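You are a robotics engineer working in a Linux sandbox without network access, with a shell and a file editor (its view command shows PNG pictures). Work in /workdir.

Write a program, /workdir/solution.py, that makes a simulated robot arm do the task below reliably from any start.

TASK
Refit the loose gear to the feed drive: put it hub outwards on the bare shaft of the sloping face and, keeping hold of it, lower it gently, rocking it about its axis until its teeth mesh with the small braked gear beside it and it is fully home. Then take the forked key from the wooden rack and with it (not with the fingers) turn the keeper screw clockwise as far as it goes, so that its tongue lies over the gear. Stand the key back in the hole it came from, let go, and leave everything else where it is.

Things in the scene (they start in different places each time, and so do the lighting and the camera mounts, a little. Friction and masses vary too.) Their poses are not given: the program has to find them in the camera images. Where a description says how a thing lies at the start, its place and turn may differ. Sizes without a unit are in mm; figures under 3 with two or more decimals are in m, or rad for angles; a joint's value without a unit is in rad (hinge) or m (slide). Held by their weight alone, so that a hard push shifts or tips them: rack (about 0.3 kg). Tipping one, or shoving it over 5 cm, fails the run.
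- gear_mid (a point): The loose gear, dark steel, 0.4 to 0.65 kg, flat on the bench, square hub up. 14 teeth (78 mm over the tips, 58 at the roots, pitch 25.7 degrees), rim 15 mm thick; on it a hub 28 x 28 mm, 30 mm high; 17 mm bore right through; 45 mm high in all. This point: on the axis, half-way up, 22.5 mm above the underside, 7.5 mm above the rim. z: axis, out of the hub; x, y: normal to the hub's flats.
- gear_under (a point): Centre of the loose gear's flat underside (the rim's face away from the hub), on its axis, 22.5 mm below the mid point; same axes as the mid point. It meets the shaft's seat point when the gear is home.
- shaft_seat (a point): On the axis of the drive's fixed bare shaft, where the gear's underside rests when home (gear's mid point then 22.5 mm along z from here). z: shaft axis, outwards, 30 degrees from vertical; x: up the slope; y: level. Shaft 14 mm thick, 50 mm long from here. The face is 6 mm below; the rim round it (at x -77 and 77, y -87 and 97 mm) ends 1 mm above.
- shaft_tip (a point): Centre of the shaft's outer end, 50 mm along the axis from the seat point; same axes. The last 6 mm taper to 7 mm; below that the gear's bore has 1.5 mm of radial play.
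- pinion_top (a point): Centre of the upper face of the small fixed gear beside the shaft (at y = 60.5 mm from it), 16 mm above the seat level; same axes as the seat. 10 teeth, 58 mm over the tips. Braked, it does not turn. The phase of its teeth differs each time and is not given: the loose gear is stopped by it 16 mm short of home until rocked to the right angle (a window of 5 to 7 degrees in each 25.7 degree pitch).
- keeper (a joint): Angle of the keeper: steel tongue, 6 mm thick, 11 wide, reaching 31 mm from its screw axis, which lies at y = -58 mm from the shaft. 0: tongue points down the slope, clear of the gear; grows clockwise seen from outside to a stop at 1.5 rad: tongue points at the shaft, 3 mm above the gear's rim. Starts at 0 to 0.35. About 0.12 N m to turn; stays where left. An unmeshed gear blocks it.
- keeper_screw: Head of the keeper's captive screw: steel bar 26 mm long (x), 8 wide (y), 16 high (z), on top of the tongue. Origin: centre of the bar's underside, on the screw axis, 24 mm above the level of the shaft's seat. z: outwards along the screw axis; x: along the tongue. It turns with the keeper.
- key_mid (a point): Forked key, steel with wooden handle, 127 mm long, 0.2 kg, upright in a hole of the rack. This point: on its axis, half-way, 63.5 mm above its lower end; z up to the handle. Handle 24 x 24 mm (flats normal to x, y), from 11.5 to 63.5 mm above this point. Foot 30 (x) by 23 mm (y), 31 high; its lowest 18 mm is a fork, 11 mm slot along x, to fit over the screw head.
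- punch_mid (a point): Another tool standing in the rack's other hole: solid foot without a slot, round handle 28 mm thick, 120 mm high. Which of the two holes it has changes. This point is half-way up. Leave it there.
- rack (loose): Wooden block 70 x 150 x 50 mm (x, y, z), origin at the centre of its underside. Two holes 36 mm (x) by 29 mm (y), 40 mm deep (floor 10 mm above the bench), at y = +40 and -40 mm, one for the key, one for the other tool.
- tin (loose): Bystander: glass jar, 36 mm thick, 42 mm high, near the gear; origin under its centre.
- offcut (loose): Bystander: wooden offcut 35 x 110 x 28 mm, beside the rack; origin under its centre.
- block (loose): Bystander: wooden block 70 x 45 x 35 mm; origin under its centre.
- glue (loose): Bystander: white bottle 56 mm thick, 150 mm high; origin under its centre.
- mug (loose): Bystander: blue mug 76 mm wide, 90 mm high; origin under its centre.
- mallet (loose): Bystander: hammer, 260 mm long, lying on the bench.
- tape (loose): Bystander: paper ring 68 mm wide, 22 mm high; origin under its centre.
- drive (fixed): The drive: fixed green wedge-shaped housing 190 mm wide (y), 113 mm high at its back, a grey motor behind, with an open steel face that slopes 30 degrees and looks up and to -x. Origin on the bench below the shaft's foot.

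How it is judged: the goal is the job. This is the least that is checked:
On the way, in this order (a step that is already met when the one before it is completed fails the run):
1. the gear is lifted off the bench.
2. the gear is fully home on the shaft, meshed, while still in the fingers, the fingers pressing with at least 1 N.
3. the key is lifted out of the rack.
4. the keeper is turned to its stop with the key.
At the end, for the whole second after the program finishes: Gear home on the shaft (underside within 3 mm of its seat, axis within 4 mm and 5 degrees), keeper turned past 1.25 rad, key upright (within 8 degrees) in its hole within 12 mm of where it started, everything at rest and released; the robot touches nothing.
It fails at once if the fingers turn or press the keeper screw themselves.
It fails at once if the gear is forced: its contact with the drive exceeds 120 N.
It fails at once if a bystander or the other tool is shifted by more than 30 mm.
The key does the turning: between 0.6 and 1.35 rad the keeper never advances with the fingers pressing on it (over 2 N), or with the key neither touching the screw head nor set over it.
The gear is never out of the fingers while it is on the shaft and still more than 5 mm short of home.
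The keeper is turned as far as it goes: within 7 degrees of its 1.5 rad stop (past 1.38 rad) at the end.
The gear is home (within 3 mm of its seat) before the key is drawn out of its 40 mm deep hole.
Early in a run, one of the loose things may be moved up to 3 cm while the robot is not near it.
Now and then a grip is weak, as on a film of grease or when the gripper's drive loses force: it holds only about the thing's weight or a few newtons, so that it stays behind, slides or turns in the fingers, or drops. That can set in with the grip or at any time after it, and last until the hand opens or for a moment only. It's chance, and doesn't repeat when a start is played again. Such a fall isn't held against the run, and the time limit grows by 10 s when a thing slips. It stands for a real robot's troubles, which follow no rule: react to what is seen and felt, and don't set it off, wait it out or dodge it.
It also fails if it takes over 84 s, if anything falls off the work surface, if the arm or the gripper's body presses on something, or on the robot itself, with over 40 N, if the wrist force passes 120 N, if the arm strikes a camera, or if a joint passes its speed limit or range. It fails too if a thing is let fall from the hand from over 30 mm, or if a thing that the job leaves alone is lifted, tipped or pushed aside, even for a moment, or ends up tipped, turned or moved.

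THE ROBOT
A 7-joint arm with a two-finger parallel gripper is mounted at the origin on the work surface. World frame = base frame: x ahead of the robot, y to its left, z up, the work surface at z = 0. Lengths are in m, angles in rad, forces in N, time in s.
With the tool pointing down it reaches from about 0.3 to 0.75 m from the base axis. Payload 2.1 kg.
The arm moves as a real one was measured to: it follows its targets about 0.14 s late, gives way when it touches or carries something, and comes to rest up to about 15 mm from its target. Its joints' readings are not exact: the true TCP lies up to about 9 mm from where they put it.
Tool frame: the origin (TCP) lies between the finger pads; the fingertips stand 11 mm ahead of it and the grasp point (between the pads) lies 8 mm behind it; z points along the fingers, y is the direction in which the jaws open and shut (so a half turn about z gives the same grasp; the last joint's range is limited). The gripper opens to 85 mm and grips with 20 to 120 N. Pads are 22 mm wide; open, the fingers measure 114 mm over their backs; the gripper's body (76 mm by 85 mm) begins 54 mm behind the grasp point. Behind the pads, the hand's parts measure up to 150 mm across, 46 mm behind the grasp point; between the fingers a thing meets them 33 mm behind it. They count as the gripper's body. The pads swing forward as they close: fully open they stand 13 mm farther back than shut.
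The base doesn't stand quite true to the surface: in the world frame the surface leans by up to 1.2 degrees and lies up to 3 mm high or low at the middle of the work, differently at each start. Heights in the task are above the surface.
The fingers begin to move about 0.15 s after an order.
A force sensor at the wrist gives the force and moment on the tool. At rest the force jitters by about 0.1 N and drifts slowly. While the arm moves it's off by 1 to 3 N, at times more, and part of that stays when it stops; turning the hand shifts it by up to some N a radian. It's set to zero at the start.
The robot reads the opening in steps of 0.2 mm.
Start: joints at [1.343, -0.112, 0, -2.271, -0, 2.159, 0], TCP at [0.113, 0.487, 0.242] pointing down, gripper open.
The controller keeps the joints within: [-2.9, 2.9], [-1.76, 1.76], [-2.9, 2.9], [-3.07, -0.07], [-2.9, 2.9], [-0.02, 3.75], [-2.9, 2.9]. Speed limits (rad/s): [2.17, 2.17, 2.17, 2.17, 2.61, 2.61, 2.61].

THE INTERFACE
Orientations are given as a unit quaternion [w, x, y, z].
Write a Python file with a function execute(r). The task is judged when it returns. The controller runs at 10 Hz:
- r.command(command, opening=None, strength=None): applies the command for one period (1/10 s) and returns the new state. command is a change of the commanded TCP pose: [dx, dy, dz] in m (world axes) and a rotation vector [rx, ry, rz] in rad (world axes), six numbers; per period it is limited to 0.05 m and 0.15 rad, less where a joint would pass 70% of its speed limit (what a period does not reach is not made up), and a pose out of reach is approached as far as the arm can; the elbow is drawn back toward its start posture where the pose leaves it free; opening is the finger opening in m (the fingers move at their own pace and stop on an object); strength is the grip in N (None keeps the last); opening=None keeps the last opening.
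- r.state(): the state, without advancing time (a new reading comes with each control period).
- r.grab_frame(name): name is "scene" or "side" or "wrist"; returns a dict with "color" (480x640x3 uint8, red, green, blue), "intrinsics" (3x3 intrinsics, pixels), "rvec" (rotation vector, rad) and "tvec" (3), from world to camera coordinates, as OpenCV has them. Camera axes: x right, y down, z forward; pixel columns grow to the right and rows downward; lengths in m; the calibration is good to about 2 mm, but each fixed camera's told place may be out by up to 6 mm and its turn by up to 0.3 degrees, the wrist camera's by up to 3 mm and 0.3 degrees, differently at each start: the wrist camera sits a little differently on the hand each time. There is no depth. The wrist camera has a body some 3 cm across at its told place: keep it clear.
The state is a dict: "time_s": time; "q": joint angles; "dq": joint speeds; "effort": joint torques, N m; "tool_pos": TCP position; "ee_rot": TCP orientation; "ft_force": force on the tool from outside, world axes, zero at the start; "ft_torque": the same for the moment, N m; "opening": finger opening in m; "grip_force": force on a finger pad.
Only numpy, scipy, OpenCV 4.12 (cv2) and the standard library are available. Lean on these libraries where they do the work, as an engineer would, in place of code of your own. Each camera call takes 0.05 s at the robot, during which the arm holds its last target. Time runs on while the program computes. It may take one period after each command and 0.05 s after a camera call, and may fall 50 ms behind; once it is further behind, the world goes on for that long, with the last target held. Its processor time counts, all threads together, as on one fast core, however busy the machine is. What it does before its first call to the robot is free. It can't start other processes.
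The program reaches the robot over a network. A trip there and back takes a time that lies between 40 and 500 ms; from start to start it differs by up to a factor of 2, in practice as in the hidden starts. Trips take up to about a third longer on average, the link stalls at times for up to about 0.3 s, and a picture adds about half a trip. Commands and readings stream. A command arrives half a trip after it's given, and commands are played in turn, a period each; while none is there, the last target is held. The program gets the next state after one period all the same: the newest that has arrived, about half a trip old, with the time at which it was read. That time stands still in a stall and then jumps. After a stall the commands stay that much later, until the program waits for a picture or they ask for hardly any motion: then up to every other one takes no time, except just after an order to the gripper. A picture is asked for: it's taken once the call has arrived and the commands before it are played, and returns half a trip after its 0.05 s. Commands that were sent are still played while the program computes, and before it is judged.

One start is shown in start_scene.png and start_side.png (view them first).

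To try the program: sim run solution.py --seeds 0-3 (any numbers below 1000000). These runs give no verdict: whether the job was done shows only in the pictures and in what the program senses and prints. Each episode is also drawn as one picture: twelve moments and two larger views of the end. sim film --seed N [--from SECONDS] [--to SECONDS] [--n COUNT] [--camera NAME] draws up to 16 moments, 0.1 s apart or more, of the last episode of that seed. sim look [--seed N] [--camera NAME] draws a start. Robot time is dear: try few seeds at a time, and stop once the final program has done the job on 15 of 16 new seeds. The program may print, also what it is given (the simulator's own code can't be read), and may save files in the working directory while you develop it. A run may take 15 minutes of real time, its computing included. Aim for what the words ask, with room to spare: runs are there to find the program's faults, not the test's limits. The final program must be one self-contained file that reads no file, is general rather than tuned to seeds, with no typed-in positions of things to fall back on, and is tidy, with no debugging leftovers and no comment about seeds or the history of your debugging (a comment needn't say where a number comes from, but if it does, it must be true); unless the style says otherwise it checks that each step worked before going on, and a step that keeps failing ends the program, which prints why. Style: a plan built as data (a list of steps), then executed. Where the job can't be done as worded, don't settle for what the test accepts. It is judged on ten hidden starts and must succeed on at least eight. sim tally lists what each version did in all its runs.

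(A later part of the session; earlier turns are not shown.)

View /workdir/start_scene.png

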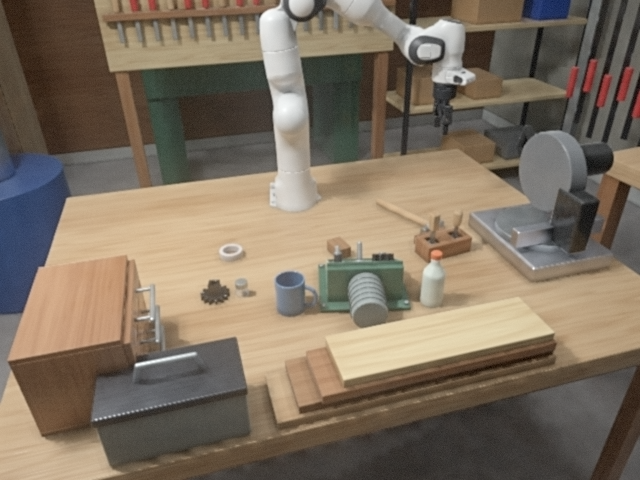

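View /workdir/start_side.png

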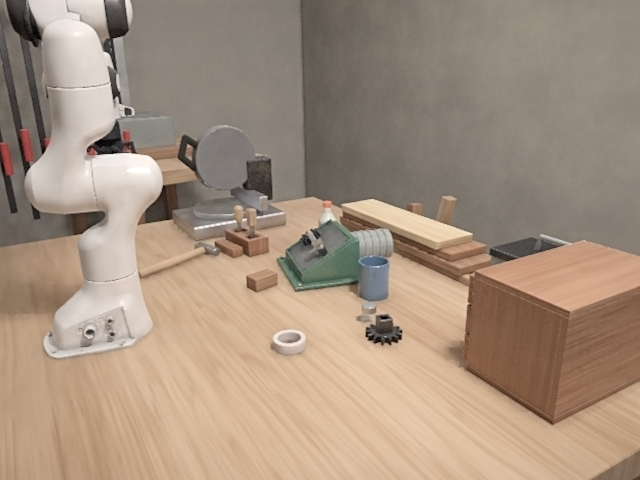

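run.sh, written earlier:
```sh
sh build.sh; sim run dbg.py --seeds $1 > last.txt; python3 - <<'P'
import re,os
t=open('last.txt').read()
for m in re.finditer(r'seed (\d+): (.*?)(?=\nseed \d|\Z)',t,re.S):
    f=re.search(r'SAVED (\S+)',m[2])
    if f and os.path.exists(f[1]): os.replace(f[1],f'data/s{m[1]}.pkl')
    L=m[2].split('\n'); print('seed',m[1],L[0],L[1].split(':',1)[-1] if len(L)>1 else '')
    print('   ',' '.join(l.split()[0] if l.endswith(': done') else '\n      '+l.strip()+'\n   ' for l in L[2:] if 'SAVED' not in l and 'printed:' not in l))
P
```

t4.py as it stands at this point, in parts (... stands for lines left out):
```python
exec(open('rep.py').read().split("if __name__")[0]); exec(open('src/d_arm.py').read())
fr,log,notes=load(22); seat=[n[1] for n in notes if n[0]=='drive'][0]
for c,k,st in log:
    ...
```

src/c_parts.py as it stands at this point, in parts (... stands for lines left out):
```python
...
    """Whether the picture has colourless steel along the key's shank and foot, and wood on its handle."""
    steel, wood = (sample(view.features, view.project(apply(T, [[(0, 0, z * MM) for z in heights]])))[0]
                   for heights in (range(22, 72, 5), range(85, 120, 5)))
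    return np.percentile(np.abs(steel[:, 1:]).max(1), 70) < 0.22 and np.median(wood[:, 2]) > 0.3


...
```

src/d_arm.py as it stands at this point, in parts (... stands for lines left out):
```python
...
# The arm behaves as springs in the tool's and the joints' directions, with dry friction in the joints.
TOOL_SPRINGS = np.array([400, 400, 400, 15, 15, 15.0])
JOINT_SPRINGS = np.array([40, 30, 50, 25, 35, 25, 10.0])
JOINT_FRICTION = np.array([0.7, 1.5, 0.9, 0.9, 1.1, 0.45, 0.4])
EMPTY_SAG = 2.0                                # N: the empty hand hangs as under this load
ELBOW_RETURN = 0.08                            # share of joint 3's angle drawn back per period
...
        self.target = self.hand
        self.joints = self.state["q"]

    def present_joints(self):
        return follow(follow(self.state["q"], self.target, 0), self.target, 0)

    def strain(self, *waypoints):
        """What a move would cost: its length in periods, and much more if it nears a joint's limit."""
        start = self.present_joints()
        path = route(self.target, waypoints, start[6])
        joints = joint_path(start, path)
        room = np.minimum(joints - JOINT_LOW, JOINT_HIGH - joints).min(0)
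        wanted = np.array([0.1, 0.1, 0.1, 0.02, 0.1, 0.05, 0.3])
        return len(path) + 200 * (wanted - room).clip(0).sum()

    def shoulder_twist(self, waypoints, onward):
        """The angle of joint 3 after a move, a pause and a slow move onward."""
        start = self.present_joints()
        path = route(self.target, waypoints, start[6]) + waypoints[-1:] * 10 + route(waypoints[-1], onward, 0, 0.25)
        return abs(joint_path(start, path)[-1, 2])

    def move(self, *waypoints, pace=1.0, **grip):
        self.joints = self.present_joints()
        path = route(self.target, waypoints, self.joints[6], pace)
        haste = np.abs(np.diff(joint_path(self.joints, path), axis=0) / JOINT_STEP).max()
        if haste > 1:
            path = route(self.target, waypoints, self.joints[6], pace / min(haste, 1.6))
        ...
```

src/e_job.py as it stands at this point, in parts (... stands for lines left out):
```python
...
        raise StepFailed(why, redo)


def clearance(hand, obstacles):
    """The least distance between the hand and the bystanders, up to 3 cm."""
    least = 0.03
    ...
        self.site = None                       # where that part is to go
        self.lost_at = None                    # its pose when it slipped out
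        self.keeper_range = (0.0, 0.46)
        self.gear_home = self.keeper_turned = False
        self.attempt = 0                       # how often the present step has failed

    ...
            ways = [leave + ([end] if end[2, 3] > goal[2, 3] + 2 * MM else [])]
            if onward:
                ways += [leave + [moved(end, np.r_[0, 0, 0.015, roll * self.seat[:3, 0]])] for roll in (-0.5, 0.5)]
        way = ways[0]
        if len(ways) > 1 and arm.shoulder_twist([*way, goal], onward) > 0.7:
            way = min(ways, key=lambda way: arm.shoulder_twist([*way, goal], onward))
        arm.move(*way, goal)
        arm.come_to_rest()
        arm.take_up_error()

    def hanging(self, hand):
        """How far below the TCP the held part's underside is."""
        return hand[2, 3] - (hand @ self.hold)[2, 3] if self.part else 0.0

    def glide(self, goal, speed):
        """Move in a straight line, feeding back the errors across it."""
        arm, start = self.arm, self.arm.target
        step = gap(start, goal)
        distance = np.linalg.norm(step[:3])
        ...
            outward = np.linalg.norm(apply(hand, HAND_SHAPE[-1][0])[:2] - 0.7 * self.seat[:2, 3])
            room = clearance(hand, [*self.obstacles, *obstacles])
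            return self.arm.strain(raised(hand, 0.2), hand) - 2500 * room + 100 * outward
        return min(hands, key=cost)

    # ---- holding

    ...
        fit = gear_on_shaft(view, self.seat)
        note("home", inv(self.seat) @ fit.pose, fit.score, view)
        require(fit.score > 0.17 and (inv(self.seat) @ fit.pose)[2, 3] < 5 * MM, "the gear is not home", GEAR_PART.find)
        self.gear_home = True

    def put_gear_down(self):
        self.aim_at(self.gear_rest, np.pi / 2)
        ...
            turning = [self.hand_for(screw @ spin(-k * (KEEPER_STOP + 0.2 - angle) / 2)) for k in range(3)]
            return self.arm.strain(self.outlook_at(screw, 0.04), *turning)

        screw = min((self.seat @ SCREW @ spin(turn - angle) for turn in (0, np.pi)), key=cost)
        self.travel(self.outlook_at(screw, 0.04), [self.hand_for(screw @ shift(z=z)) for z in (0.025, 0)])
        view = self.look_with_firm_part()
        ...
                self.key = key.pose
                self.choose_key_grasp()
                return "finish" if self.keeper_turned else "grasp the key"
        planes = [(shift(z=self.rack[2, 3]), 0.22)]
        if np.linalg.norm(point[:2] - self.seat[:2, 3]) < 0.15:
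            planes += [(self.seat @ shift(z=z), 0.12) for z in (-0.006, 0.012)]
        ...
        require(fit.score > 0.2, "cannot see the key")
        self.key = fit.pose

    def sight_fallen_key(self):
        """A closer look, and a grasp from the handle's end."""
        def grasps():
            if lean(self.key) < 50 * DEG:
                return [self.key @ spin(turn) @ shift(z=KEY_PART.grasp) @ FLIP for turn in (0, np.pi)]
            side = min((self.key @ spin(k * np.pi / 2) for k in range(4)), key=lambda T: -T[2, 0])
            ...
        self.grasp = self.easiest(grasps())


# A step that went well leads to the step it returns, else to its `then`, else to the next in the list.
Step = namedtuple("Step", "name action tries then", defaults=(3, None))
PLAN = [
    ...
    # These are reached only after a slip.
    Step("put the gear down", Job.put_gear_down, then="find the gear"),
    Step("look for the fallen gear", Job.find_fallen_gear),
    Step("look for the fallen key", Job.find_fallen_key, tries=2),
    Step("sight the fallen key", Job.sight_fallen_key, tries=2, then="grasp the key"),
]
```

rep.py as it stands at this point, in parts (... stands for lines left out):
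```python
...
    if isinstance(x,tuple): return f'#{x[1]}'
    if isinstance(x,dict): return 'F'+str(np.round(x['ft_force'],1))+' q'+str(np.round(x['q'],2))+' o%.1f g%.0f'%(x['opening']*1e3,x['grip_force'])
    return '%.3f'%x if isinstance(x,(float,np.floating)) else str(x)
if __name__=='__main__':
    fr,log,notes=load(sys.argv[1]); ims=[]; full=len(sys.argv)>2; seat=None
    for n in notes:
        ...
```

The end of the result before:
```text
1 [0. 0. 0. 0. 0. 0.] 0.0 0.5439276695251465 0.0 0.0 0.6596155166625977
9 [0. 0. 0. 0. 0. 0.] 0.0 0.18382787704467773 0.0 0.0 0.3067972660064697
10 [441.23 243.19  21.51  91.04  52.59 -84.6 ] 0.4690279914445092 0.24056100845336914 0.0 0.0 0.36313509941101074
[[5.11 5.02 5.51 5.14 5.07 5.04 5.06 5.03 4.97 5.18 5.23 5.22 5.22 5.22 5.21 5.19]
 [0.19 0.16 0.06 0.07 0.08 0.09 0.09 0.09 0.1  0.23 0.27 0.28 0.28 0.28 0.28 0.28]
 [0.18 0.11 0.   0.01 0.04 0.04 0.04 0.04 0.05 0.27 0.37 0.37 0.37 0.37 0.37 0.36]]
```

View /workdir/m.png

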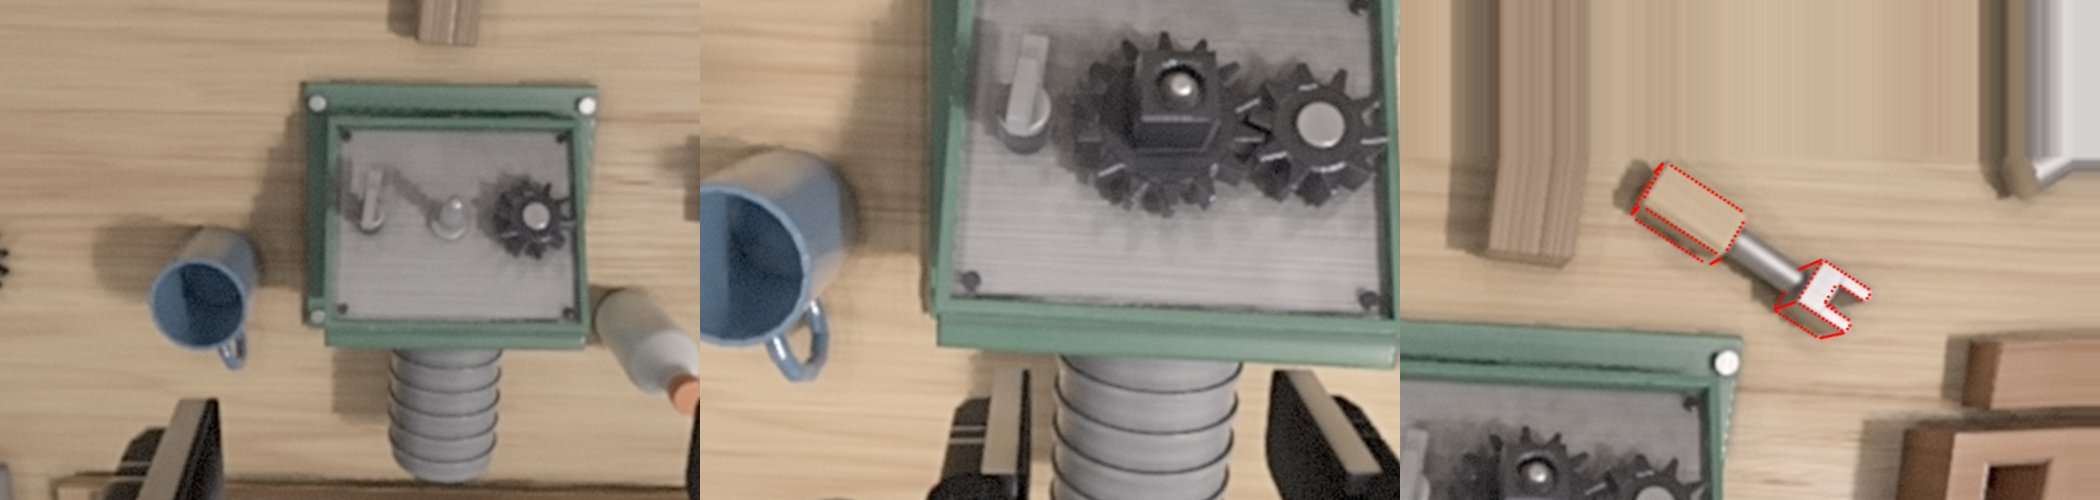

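```bash
cd /workdir && python3 - <<'P'
def sub(p,a,b):
    s=open(p).read(); assert s.count(a)==1,(p,a,s.count(a)); open(p,'w').write(s.replace(a,b))
def between(p,a,b,new):
    s=open(p).read(); i=s.index(a); j=s.index(b,i); open(p,'w').write(s[:i]+new+s[j:])
c,d,e='src/c_parts.py','src/d_arm.py','src/e_job.py'
sub(c,"< 0.22 and np.median(wood[:, 2]) > 0.3","< 0.2 and np.median(wood[:, 2]) > 0.22")
sub(d,"[0.7, 1.5, 0.9, 0.9, 1.1, 0.45, 0.4]","[0.85, 1.45, 0.8, 1.05, 1.1, 0.55, 0.4]")
between(d,"    def strain(self","    def move(self",'''    def strain(self, *waypoints):
        """What a move would cost: its length in periods, more if it nears a joint's limit, endless beyond one."""
        start = self.present_joints()
        path = route(self.target, waypoints, start[6])
        joints = joint_path(start, path)
        room = np.minimum(joints - JOINT_LOW, JOINT_HIGH - joints).min(0)
        if room.min() < -0.05 or np.abs(gap(kinematics(joints[-1])[0], path[-1])).max() > 0.01:
            return np.inf
        wanted = np.array([0.1, 0.1, 0.1, 0.02, 0.1, 0.05, 0.3])
        return len(path) + 200 * (wanted - room).clip(0).sum()

    def shoulder_twist(self, waypoints, onward):
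        """The largest angle of joint 3 in a pause and a slow move onward that follow a move."""
        start = self.present_joints()
        path = route(self.target, waypoints, start[6])
        after = waypoints[-1:] * 10 + route(waypoints[-1], onward, 0, 0.25)
        return np.abs(joint_path(start, path + after)[len(path):, 2]).max()

''')
sub(d,'''    def present_joints(self):''','''    def is_astray(self):
        error = gap(self.hand, self.target)
        return np.linalg.norm(error[:3]) > 25 * MM or np.linalg.norm(error[3:]) > 8 * DEG

    def start_afresh(self):
        """The controller has dropped part of the commands: count them from where the hand rests."""
        self.sent = moved(self.hand, gap(self.target, self.sent))
        self.stay()

    def present_joints(self):''')
between(e,"        way = ways[0]\n","    def hanging",'''        way = ways[0]
        if len(ways) > 1 and arm.shoulder_twist([*way, goal], onward) > 0.4:
            way = min(ways, key=lambda way: arm.shoulder_twist([*way, goal], onward))
        arm.move(*way, goal)
        arm.come_to_rest()
        note("rest", gap(arm.hand, arm.target) * 1e3, ways.index(way) if len(ways) < 2 else [w is way for w in ways], arm.state)
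        if arm.is_astray():
            arm.start_afresh()
            arm.move(goal)
            arm.come_to_rest()
            require(not arm.is_astray(), "the hand does not get to where it is sent")
        arm.take_up_error()

''')
sub(e,'''        return min(hands, key=cost)
''','''        return cheapest(hands, cost)
''')
sub(e,'''def clearance(hand''','''def cheapest(options, cost):
    costs = [cost(option) for option in options]
    require(min(costs) < np.inf, "the arm cannot reach it")
    return options[np.argmin(costs)]


def clearance(hand''')
sub(e,'''        screw = min((self.seat @ SCREW @ spin(turn - angle) for turn in (0, np.pi)), key=cost)''','''        screw = cheapest([self.seat @ SCREW @ spin(turn - angle) for turn in (0, np.pi)], cost)''')
between(e,"        planes = [(shift(z=self.rack","    def sight_fallen_key",'''        if np.linalg.norm(point - screw[:3, 3]) < 0.045 and self.attempt == 0:
            self.travel(screw @ shift(z=0.19) @ FLIP)
            view = self.arm.look()
            fit = standing_key(view, screw @ spin(heading(inv(screw) @ self.lost_at)))
            note("fallen", fit.pose, fit.score, view)
            if fit.score > 0.28:
                self.key = fit.pose
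                self.choose_key_grasp()
                return "grasp the key"
        middle = (self.seat[:3, 3] + self.rack[:3, 3]) / 2
        self.travel([above(middle, 0.42), *OVERVIEWS][self.attempt])
        view = self.arm.look()
        fit = best_of([lying_key(view, shift(z=self.rack[2, 3])),
                       *(lying_key(view, self.seat @ shift(z=z), self.seat[:3, 3], 0.13) for z in (-0.006, 0.012))])
        note("fallen", fit.pose, fit.score, view)
        require(fit.score > 0.22, "cannot see the key")
        self.key = fit.pose

''')
between(e,"        def grasps():\n","# A step that went well",'''        def grasp():
            side = max((self.key @ spin(k * np.pi / 2) for k in range(4)), key=lambda T: T[2, 0])
            return self.easiest([side @ shift(0.005, 0, 0.098) @ pitch(slant * DEG) @ spin(np.pi) @ FLIP
                                 for slant in (50, 65)])

        self.travel(grasp() @ shift(z=-0.09))
        view = self.arm.look()
        fit = fit_lying_key(view, view.search(KEY, around(self.key, span(9, 1.5), span(9, 1.5), span(9, 1.5)))[0])
        note("fallen", fit.pose, fit.score, view)
        require(fit.score > 0.22 and looks_like_key(view, fit.pose), "cannot make out the key", KEY_PART.find)
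        self.key = fit.pose
        self.grasp = grasp()


''')
sub(e,'''Job.find_fallen_key, tries=2)''','''Job.find_fallen_key)''')
sub(e,"self.gear_home = self.keeper_turned = False","self.keeper_turned = False")
sub(e,"        self.gear_home = True\n","")
sub(e,'''ways.index(way) if len(ways) < 2 else [w is way for w in ways]''','''[w is way for w in ways]''')
P
DROPS='[["sight the screw",10]]' sh run.sh 24; python3 rep.py 24
```

```text
seed 24 ran (82.2 s, 3.35 s of it while the program computed)  {'wrist_N': 46.26, 'joint_speed': 0.72}
    
      2.9 s  survey the bench: cannot see the gear
    
      5.2 s  survey the bench: cannot see the gear
    7.9 10.4 13.5 14.9 19.7 26.8 29.5 33.2 36.1 37.9 
      0.0 s HARNESS drop in sight the screw
    
      41.1 s  sight the screw: the key slipped out of the fingers
    
      43.2 s  look for the fallen key: cannot see the key
    
      45.6 s  look for the fallen key: done
    
      52.8 s  sight the fallen key: done
    
      57.8 s  grasp the key: the fingers have no firm grip on the key's flats
    
      66.8 s  look for the fallen key: the hand does not get to where it is sent
    
      80.8 s  look for the fallen key: the hand does not get to where it is sent
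    
      giving up: the step 'look for the fallen key' keeps failing
   
survey seat [545.4 72.7 78.4 -0.3 -30.5 -0.7] 0.489 #1
survey gear [601.9 -330.0 -6.3 -0.3 0.4 -1.1] 0.053 #1
survey rack [527.3 376.6 6.5 0.7 -1.1 4.3] 0.641 #1
survey gear [639.1 -156.8 8.9 -0.1 0.1 71.7] 0.069 #2
survey gear [607.5 -336.5 -10.5 -0.7 -0.2 20.9] 0.135 #3
rest [-1.87  0.72  4.8   5.09  0.49 -3.  ] [True] F[-0.1  0.3 -0. ] q[-0.32  0.63 -0.22 -1.49  0.15  2.11 -0.33] o85.5 g0
gear [602.0 -334.5 -2.3 -0.9 -0.1 20.8] 0.433 #4
hold gear [-1.2 0.5 -30.5 0.0 -0.1 -0.1] [-1.0 -0.0 -31.4 0.0 -0.0 0.0] 0.558 #5
rest [-0.31 -0.56 -4.71 -5.19  1.3  -5.29] [False, True, False] F[-0.2  1.1 -4.2] q[ 0.08 -0.15  0.   -2.67 -0.48  3.04  0.56] o26.6 g100
hold gear [-1.3 0.3 -30.1 0.2 -0.5 -0.2] [-1.2 0.5 -30.5 0.0 -0.1 -0.1] 0.519 #6
drive [543.5 71.9 87.5 0.7 -31.5 -0.6] 0.581 #6
hold gear [-1.3 0.3 -29.9 0.5 -0.8 -0.0] [-1.3 0.3 -30.1 0.2 -0.5 -0.2] 0.399 #7
drive [542.9 71.9 86.9 1.1 -31.0 -0.5] 0.609 #8
home [-1.5 0.4 -1.3 0.8 0.6 2.6] 0.488 #8
rest [-21.06  -5.31  37.98 -13.42 -12.34   9.51] [True] F[0.3 0.4 0.1] q[ 0.22  0.6   0.49 -1.54 -0.29  2.07  0.71] o45.9 g0
rack [525.2 375.1 10.7 0.4 -1.3 4.8] 0.647 #9
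key [-1.4 -40.4 10.2 0.2 0.1 -0.4] 0.673 0.559
hold key [1.9 0.1 -96.1 -0.3 0.2 -0.3] [0.2 0.0 -95.9 -0.0 -0.0 -0.0] 0.455 #10
rest [-2.89 -2.48  0.99  1.06 -1.24  0.25] [True] F[ 0.2  0.6 -0.5] q[ 0.37  0.12  0.03 -1.53 -0.    1.65  0.2 ] o45.9 g0
fallen [0.0 0.0 0.0 0.0 0.0 0.0] 0.000 #11
rest [ 3.78  0.87 -5.66 -0.26  6.91 -8.33] [True] F[-0.1  0.4  0. ] q[ 0.19 -0.28 -0.12 -1.68 -0.03  1.41  0.06] o45.9 g0
fallen [416.1 235.4 21.8 84.3 -38.7 -36.8] 0.404 #12
rest [-6.09  4.76  1.46 38.3  -5.84 23.9 ] [True] F[ 0.2 -0.1 -0.1] q[-0.37 -0.67  1.14 -3.03  1.66  2.62  1.68] o45.9 g0
fallen [413.1 240.6 20.4 81.9 -38.2 -37.4] 0.563 #13
rest [  72.13  -63.41  386.25 -297.69  132.82   40.47] [True] F[0.1 0.3 0.4] q[ 1.84 -0.43 -1.66 -2.33  2.87  3.74 -2.77] o45.9 g0
rest [ 380.97  362.39  380.39    0.47 -477.71 -395.84] [True] F[ 0.2  0.7 -0.6] q[-2.89 -0.19  2.55 -2.79  2.9   3.76  2.61] o45.9 g0
```

View /workdir/m.png

```bash
cd /workdir && sim film --seed 24 --from 44 --to 62 --n 12; sim tally | tail -2
```

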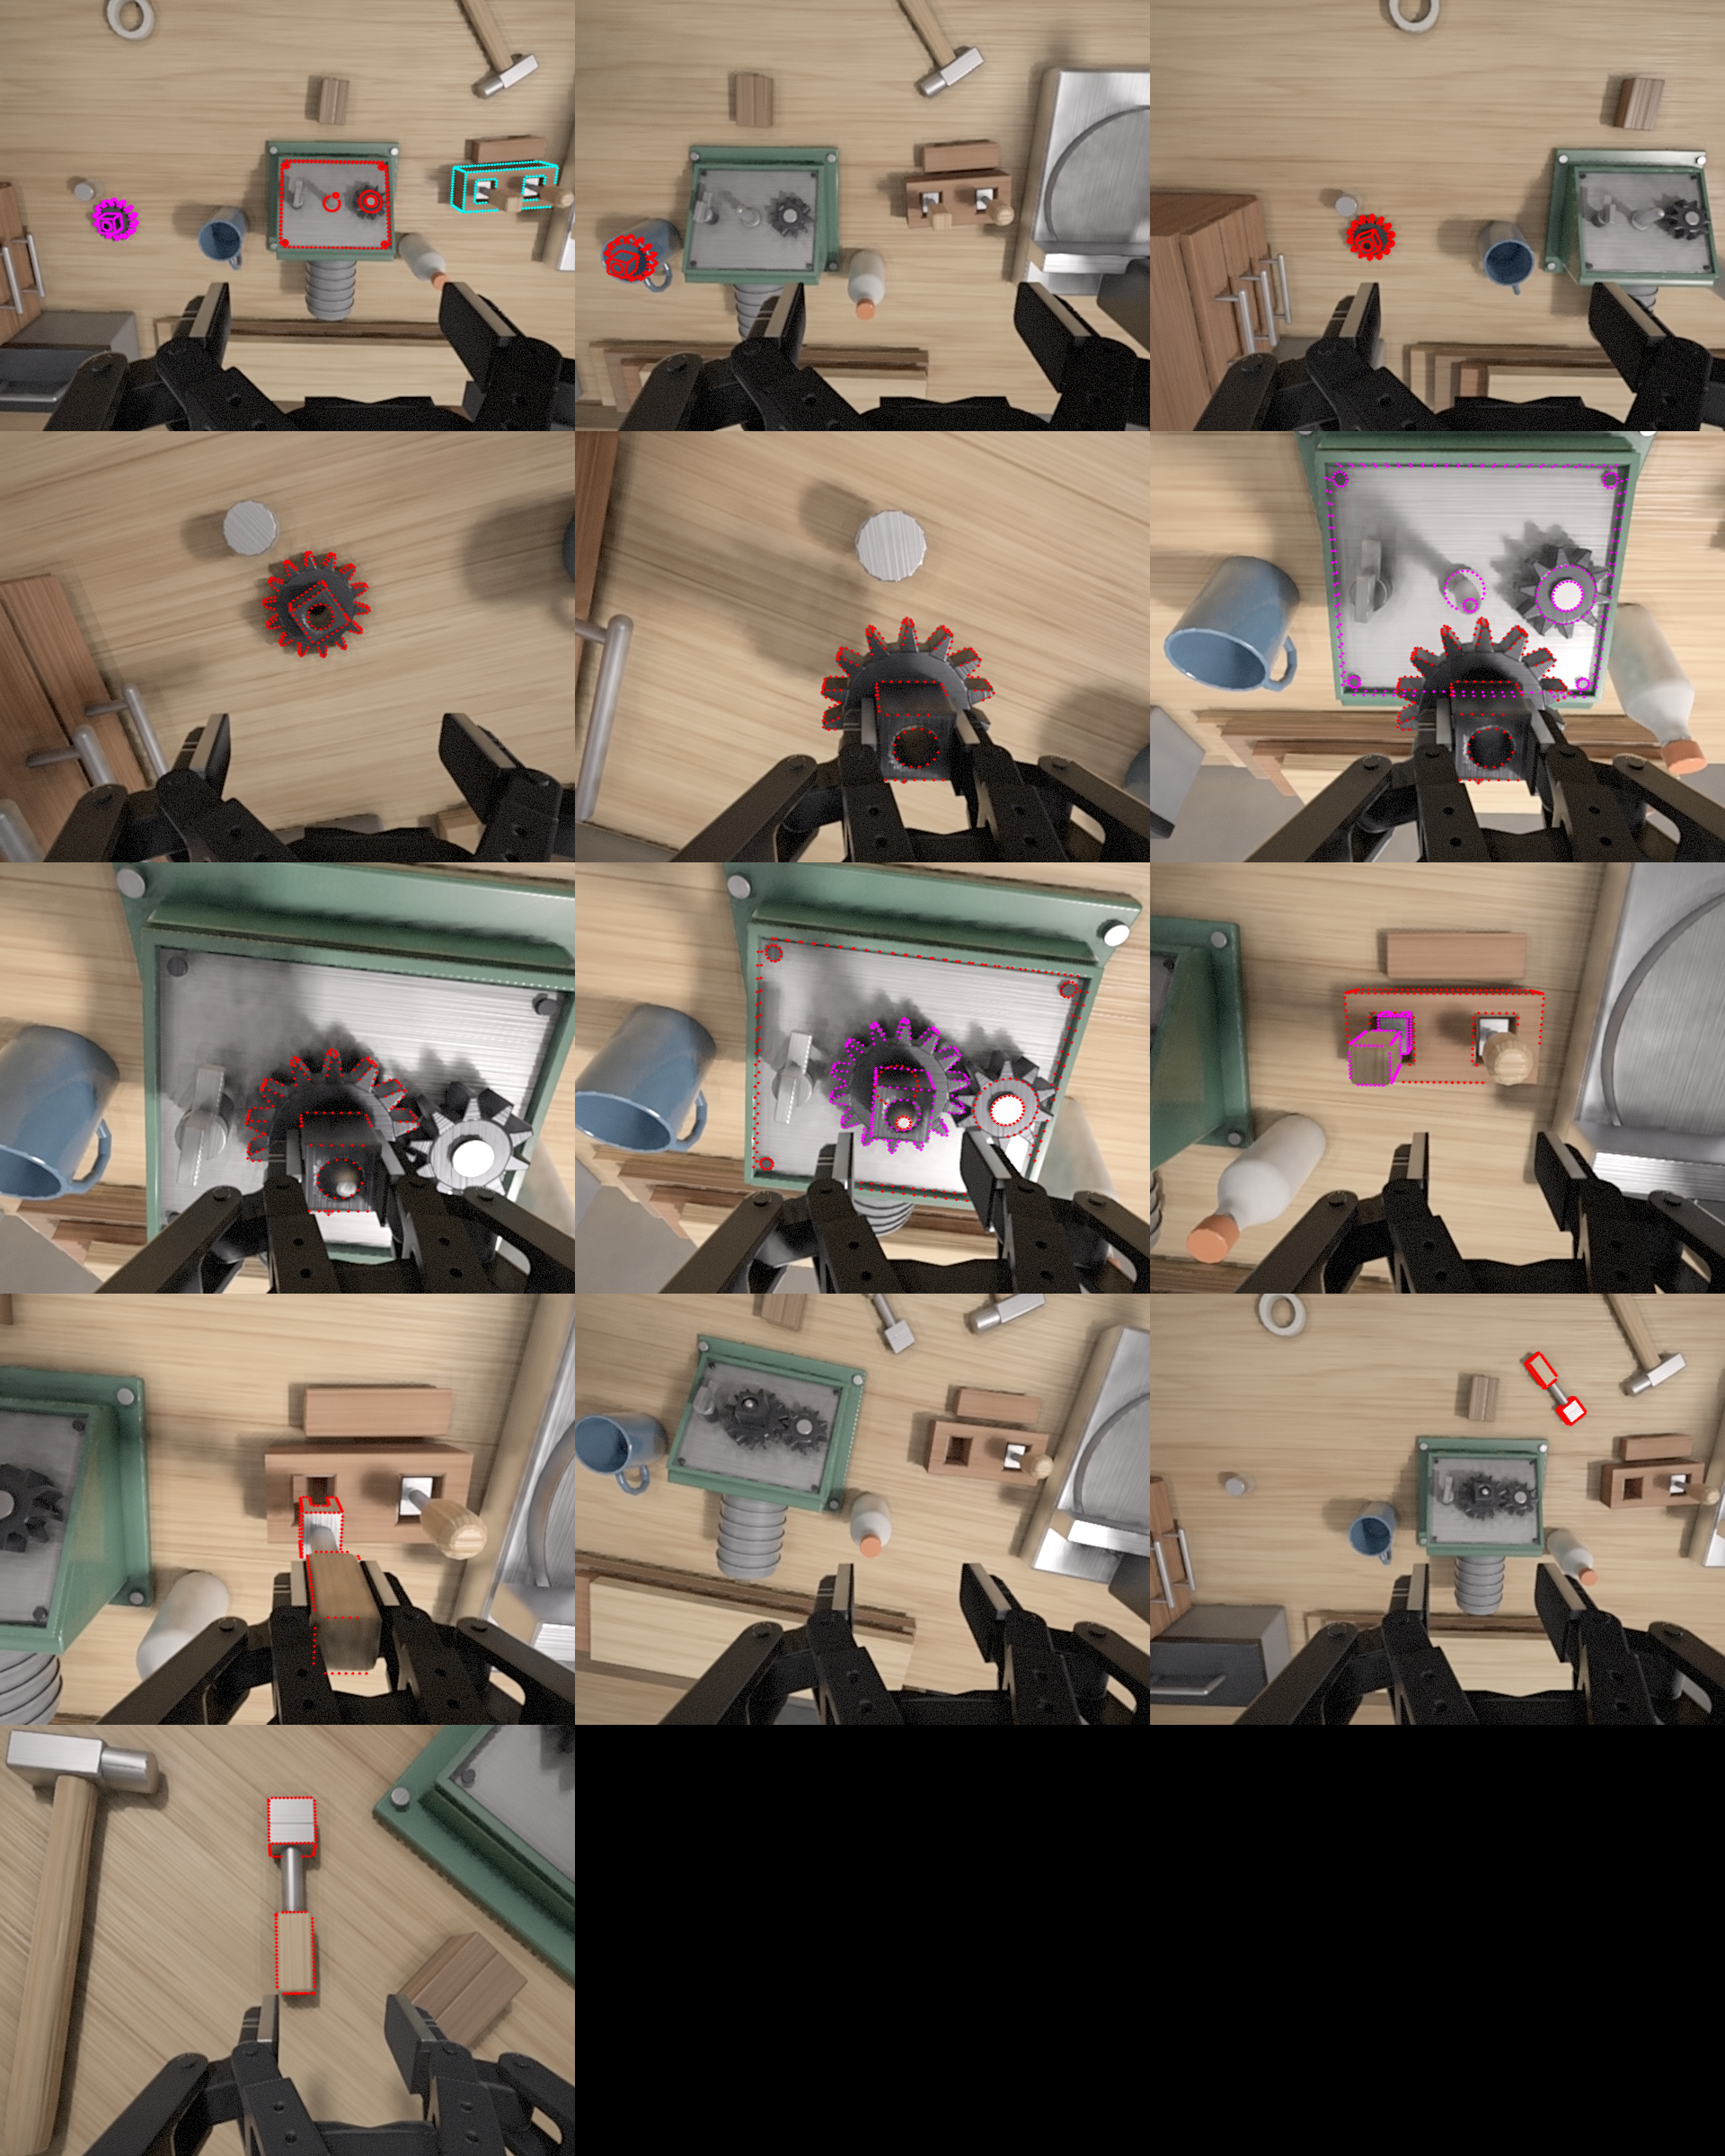

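```text
picture: /workdir/pics/part_13_24.png
version 12, dbg.py: 1 runs, on seeds 24; peak wrist force 46 N, highest fall 84 mm, largest shift of a thing to be left alone 305 mm
The program as it stands hasn't run.
```

View /workdir/pics/part_13_24.png

```bash
cd /workdir && cat > t6.py <<'P'
exec(open('rep.py').read().split("if __name__")[0])
fr,log,notes=load(sys.argv[1])
for c,k,st in log[::2]:
    if float(sys.argv[2])<st['time_s']<float(sys.argv[3]): print('%.1f'%st['time_s'],st['q'],show(hand_of(st)@FLIP).round(0),st['ft_force'].round(0),round(st['opening']*1e3),k)
P
python3 t6.py 24 45 60
```

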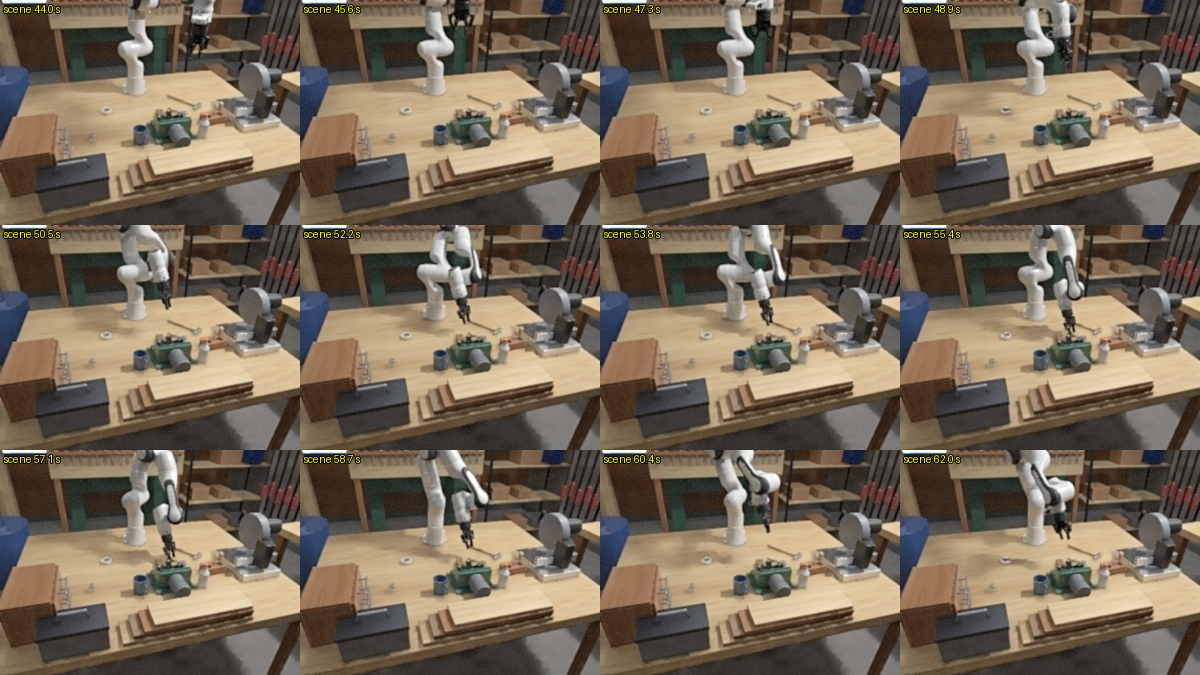

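```text
45.0 [ 0.19 -0.28 -0.13 -1.68 -0.03  1.41  0.06] [447.  15. 536.   0.  -0.   0.] [-0.  0.  0.] 46 {}
45.3 [ 0.19 -0.28 -0.12 -1.68 -0.03  1.41  0.06] [446.  18. 536.   0.  -0.   0.] [-0.  1.  0.] 46 {}
46.0 [ 0.18 -0.28 -0.11 -1.68 -0.03  1.41  0.06] [446.  18. 536.  -0.  -0.   0.] [-0.  0. -0.] 46 {}
46.2 [ 0.17 -0.28 -0.1  -1.69 -0.03  1.41  0.07] [446.  18. 534.  -0.  -0.   0.] [ 0.  0. -0.] 46 {}
46.4 [ 0.16 -0.28 -0.09 -1.71 -0.02  1.43  0.1 ] [449.  21. 526.   0.  -0.  -2.] [ 0.  1. -1.] 46 {}
46.6 [ 0.15 -0.29 -0.08 -1.73 -0.02  1.45  0.13] [450.  23. 519.   0.  -0.  -3.] [-0.  1.  0.] 46 {}
46.8 [ 0.14 -0.3  -0.07 -1.77 -0.01  1.48  0.18] [449.  26. 513.   1.  -1.  -6.] [-1.  0. -0.] 46 {}
47.0 [ 0.13 -0.33 -0.06 -1.82 -0.    1.51  0.25] [445.  30. 504.   1.  -1. -10.] [ 1. -0.  0.] 46 {}
47.2 [ 0.12 -0.37 -0.04 -1.89  0.01  1.56  0.34] [440.  34. 492.   2.  -2. -15.] [ 1.  1. -0.] 46 {}
47.4 [ 0.1  -0.4  -0.03 -1.96  0.03  1.61  0.43] [435.  40. 479.   3.  -2. -20.] [-0. -0. -0.] 46 {}
47.6 [ 0.09 -0.44 -0.01 -2.04  0.04  1.66  0.54] [429.  46. 464.   4.  -3. -26.] [ 1.  1. -1.] 46 {}
47.8 [ 0.08 -0.48  0.01 -2.12  0.06  1.72  0.65] [423.  52. 447.   5.  -3. -33.] [ 1. -0.  0.] 46 {}
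48.0 [ 0.07 -0.52  0.03 -2.2   0.08  1.78  0.77] [416.  58. 430.   6.  -4. -40.] [-0.  0.  0.] 46 {}
48.2 [ 0.06 -0.57  0.04 -2.29  0.11  1.85  0.9 ] [408.  66. 411.   8.  -4. -47.] [ 1.  1. -1.] 46 {}
48.4 [ 0.05 -0.61  0.06 -2.38  0.14  1.91  1.03] [400.  73. 390.   9.  -4. -55.] [-1.  0. -1.] 46 {}
48.6 [ 0.04 -0.65  0.08 -2.46  0.17  1.97  1.15] [393.  80. 372.  11.  -4. -62.] [1. 1. 0.] 46 {}
48.8 [ 0.04 -0.69  0.1  -2.55  0.2   2.04  1.29] [384.  88. 351.  13.  -4. -71.] [ 1.  1. -1.] 46 {}
49.0 [ 0.04 -0.72  0.12 -2.63  0.24  2.11  1.42] [376.  95. 331.  15.  -3. -79.] [-1.  0.  0.] 46 {}
49.2 [ 0.04 -0.76  0.15 -2.7   0.28  2.17  1.54] [368. 100. 312.  17.  -2. -86.] [-0. -0. -0.] 46 {}
49.2 [ 0.04 -0.77  0.15 -2.73  0.29  2.19  1.58] [366. 102. 305.  17.  -2. -89.] [ 0. -1. -0.] 46 {}
49.6 [ 0.06 -0.81  0.19 -2.83  0.35  2.28  1.74] [353. 112. 279.  20.  -1. -98.] [-0.  0. -0.] 46 {}
49.8 [ 0.06 -0.82  0.2  -2.87  0.4   2.32  1.81] [ 349.  117.  269.   21.    0. -103.] [1. 0. 0.] 46 {}
50.0 [ 0.07 -0.83  0.24 -2.92  0.46  2.38  1.91] [ 342.  124.  252.   23.    2. -110.] [-0.  0. -1.] 46 {}
50.2 [ 0.08 -0.84  0.27 -2.97  0.52  2.43  1.99] [ 336.  129.  236.   25.    3. -115.] [1. 0. 1.] 46 {}
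50.4 [ 0.1  -0.85  0.31 -3.02  0.6   2.48  2.06] [ 329.  135.  221.   26.    5. -121.] [ 0.  0. -1.] 46 {}
50.6 [ 0.1  -0.85  0.37 -3.05  0.71  2.52  2.1 ] [ 323.  141.  209.   28.    7. -126.] [0. 1. 0.] 46 {}
50.8 [ 0.06 -0.85  0.48 -3.06  0.87  2.53  2.1 ] [ 318.  152.  198.   29.    9. -130.] [ 0.  1. -0.] 46 {}
51.0 [-0.03 -0.86  0.63 -3.06  1.04  2.5   2.08] [ 316.  153.  184.   29.   10. -134.] [-0.  0. -0.] 46 {}
51.2 [-0.13 -0.89  0.76 -3.06  1.19  2.44  2.03] [ 313.  153.  174.   29.   11. -136.] [ 0. -0.  0.] 46 {}
51.4 [-0.24 -0.93  0.91 -3.06  1.36  2.38  1.93] [ 312.  153.  160.   30.   12. -136.] [ 0.  0. -0.] 46 {}
51.6 [-0.33 -0.94  1.05 -3.06  1.5   2.37  1.85] [ 313.  148.  141.   30.   10. -136.] [0. 1. 0.] 46 {}
51.8 [-0.37 -0.91  1.14 -3.06  1.6   2.41  1.79] [ 315.  142.  126.   31.    8. -136.] [-0.  0. -0.] 46 {}
52.0 [-0.39 -0.83  1.18 -3.05  1.65  2.49  1.73] [ 316.  139.  114.   30.    7. -136.] [-0.  0.  0.] 46 {}
52.2 [-0.39 -0.74  1.18 -3.04  1.66  2.56  1.71] [ 315.  140.  106.   30.    7. -136.] [ 1.  0. -0.] 46 {}
52.4 [-0.39 -0.69  1.15 -3.03  1.66  2.6   1.69] [ 318.  140.  105.   30.    8. -136.] [ 0. -0. -0.] 46 {}
52.9 [-0.31 -0.6   1.07 -3.03  1.66  2.69  1.67] [ 318.  144.  106.   31.    8. -137.] [ 0. -0.  0.] 46 {'opening': 0.046}
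53.2 [-0.3  -0.59  1.06 -3.03  1.66  2.7   1.67] [ 316.  144.  104.   30.    9. -137.] [ 0. -0.  0.] 46 {}
53.4 [-0.27 -0.59  1.03 -3.03  1.64  2.69  1.67] [ 316.  149.  108.   30.   10. -136.] [ 1. -1.  0.] 46 {}
53.6 [-0.24 -0.57  1.02 -3.02  1.62  2.72  1.69] [ 314.  157.  107.   30.    9. -135.] [-0.  1.  1.] 46 {}
53.8 [-0.26 -0.45  1.07 -2.97  1.75  2.84  1.55] [ 317.  162.   96.   31.    8. -135.] [ 0.  0. -0.] 46 {}
54.0 [-0.32 -0.29  1.08 -2.92  1.83  2.92  1.42] [ 319.  166.   79.   29.    9. -135.] [ 1.  1. -0.] 46 {}
54.1 [-0.37 -0.2   1.11 -2.87  1.94  2.99  1.26] [ 323.  166.   70.   29.    9. -136.] [ 0. -0.  0.] 46 {}
54.4 [-0.45 -0.07  1.14 -2.78  2.19  3.09  0.93] [ 326.  168.   62.   30.    9. -136.] [ 1. -1. -0.] 46 {}
54.6 [-0.35  0.04  0.95 -2.7   2.42  3.12  0.59] [ 336.  171.   56.   30.   10. -136.] [1. 1. 0.] 46 {}
54.8 [-0.14  0.1   0.68 -2.65  2.55  3.12  0.4 ] [ 341.  172.   44.   30.   11. -136.] [ 0. -0. -0.] 46 {}
55.0 [ 0.01  0.14  0.53 -2.63  2.57  3.13  0.39] [ 339.  176.   34.   28.   11. -136.] [ 0. -0. -0.] 46 {}
55.2 [ 0.13  0.14  0.44 -2.63  2.56  3.14  0.41] [ 335.  176.   31.   27.   10. -136.] [ 0.  0. -0.] 46 {}
55.4 [ 0.29  0.14  0.28 -2.62  2.56  3.14  0.41] [ 336.  175.   30.   27.    9. -135.] [ 0.  0. -0.] 46 {}
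55.6 [ 0.43  0.14  0.15 -2.62  2.56  3.12  0.41] [ 339.  175.   29.   28.    8. -135.] [ 0.  1. -0.] 46 {}
55.8 [ 0.52  0.14  0.06 -2.62  2.56  3.11  0.42] [ 342.  174.   29.   28.    8. -135.] [ 0. -0.  0.] 46 {}
56.0 [ 0.58  0.14 -0.   -2.62  2.56  3.1   0.44] [ 343.  176.   29.   29.    8. -136.] [ 0. -0. -0.] 46 {}
56.2 [ 0.64  0.14 -0.06 -2.63  2.56  3.1   0.45] [ 342.  175.   29.   29.    8. -136.] [-0. -0. -0.] 25 {}
56.4 [ 0.69  0.14 -0.1  -2.64  2.56  3.09  0.46] [ 340.  174.   29.   29.    8. -136.] [-0. -0. -2.] 21 {}
56.6 [ 0.73  0.14 -0.14 -2.64  2.55  3.09  0.47] [ 340.  174.   29.   29.    8. -136.] [ 0.  0. -1.] 21 {}
56.8 [ 0.77  0.14 -0.17 -2.64  2.54  3.09  0.49] [ 340.  173.   29.   29.    8. -136.] [ 0.  1. -2.] 21 {}
57.0 [ 0.8   0.13 -0.21 -2.65  2.54  3.09  0.49] [ 341.  173.   30.   29.    8. -136.] [ 1. -0. -1.] 43 {}
57.1 [ 0.83  0.13 -0.23 -2.65  2.54  3.09  0.49] [ 342.  172.   32.   30.    7. -136.] [ 0.  0. -0.] 46 {}
57.4 [ 0.86  0.13 -0.26 -2.65  2.54  3.09  0.49] [ 342.  172.   32.   30.    7. -136.] [ 0.  0. -0.] 46 {}
57.6 [ 0.89  0.13 -0.29 -2.65  2.54  3.09  0.5 ] [ 342.  172.   33.   30.    7. -136.] [0. 0. 0.] 46 {}
57.8 [ 0.9   0.11 -0.29 -2.67  2.46  3.11  0.6 ] [ 339.  167.   37.   29.    7. -137.] [-0.  0. -2.] 46 {}
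58.0 [ 0.92  0.02 -0.28 -2.71  2.32  3.17  0.75] [ 335.  160.   58.   28.    6. -137.] [ 1. -0. -1.] 46 {}
58.2 [ 0.95 -0.08 -0.27 -2.77  2.16  3.21  0.94] [ 329.  161.   78.   29.    7. -137.] [-0.  0.  1.] 46 {}
58.4 [ 1.01 -0.13 -0.31 -2.83  1.97  3.23  1.14] [ 328.  159.   87.   29.    7. -137.] [-0.  0. -0.] 46 {}
58.6 [ 1.25 -0.2  -0.53 -2.85  1.85  3.32  1.26] [ 332.  155.  100.   30.    5. -137.] [ 1. -1.  1.] 46 {}
58.8 [ 1.52 -0.31 -0.78 -2.83  1.89  3.48  1.18] [ 332.  152.  119.   31.    3. -137.] [ 1.  0. -1.] 46 {}
58.9 [ 1.61 -0.45 -0.85 -2.81  1.98  3.63  1.06] [ 326.  151.  143.   31.    4. -137.] [ 0.  1. -1.] 46 {}
59.2 [ 1.6  -0.55 -0.85 -2.75  2.12  3.72  0.86] [ 320.  155.  168.   30.    6. -136.] [-0.  1. -0.] 46 {}
59.4 [ 1.54 -0.56 -0.82 -2.68  2.28  3.73  0.63] [ 324.  156.  189.   30.    7. -135.] [1. 1. 1.] 46 {}
59.6 [ 1.47 -0.56 -0.79 -2.64  2.38  3.74  0.44] [ 327.  153.  201.   30.    7. -131.] [ 0.  0. -0.] 46 {}
59.8 [ 1.38 -0.55 -0.76 -2.6   2.52  3.74  0.2 ] [ 326.  150.  212.   29.    7. -127.] [-0.  0. -0.] 46 {}
60.0 [ 1.23 -0.5  -0.69 -2.55  2.7   3.74 -0.09] [ 326.  147.  225.   29.    7. -124.] [ 0. -1. -1.] 46 {}
```

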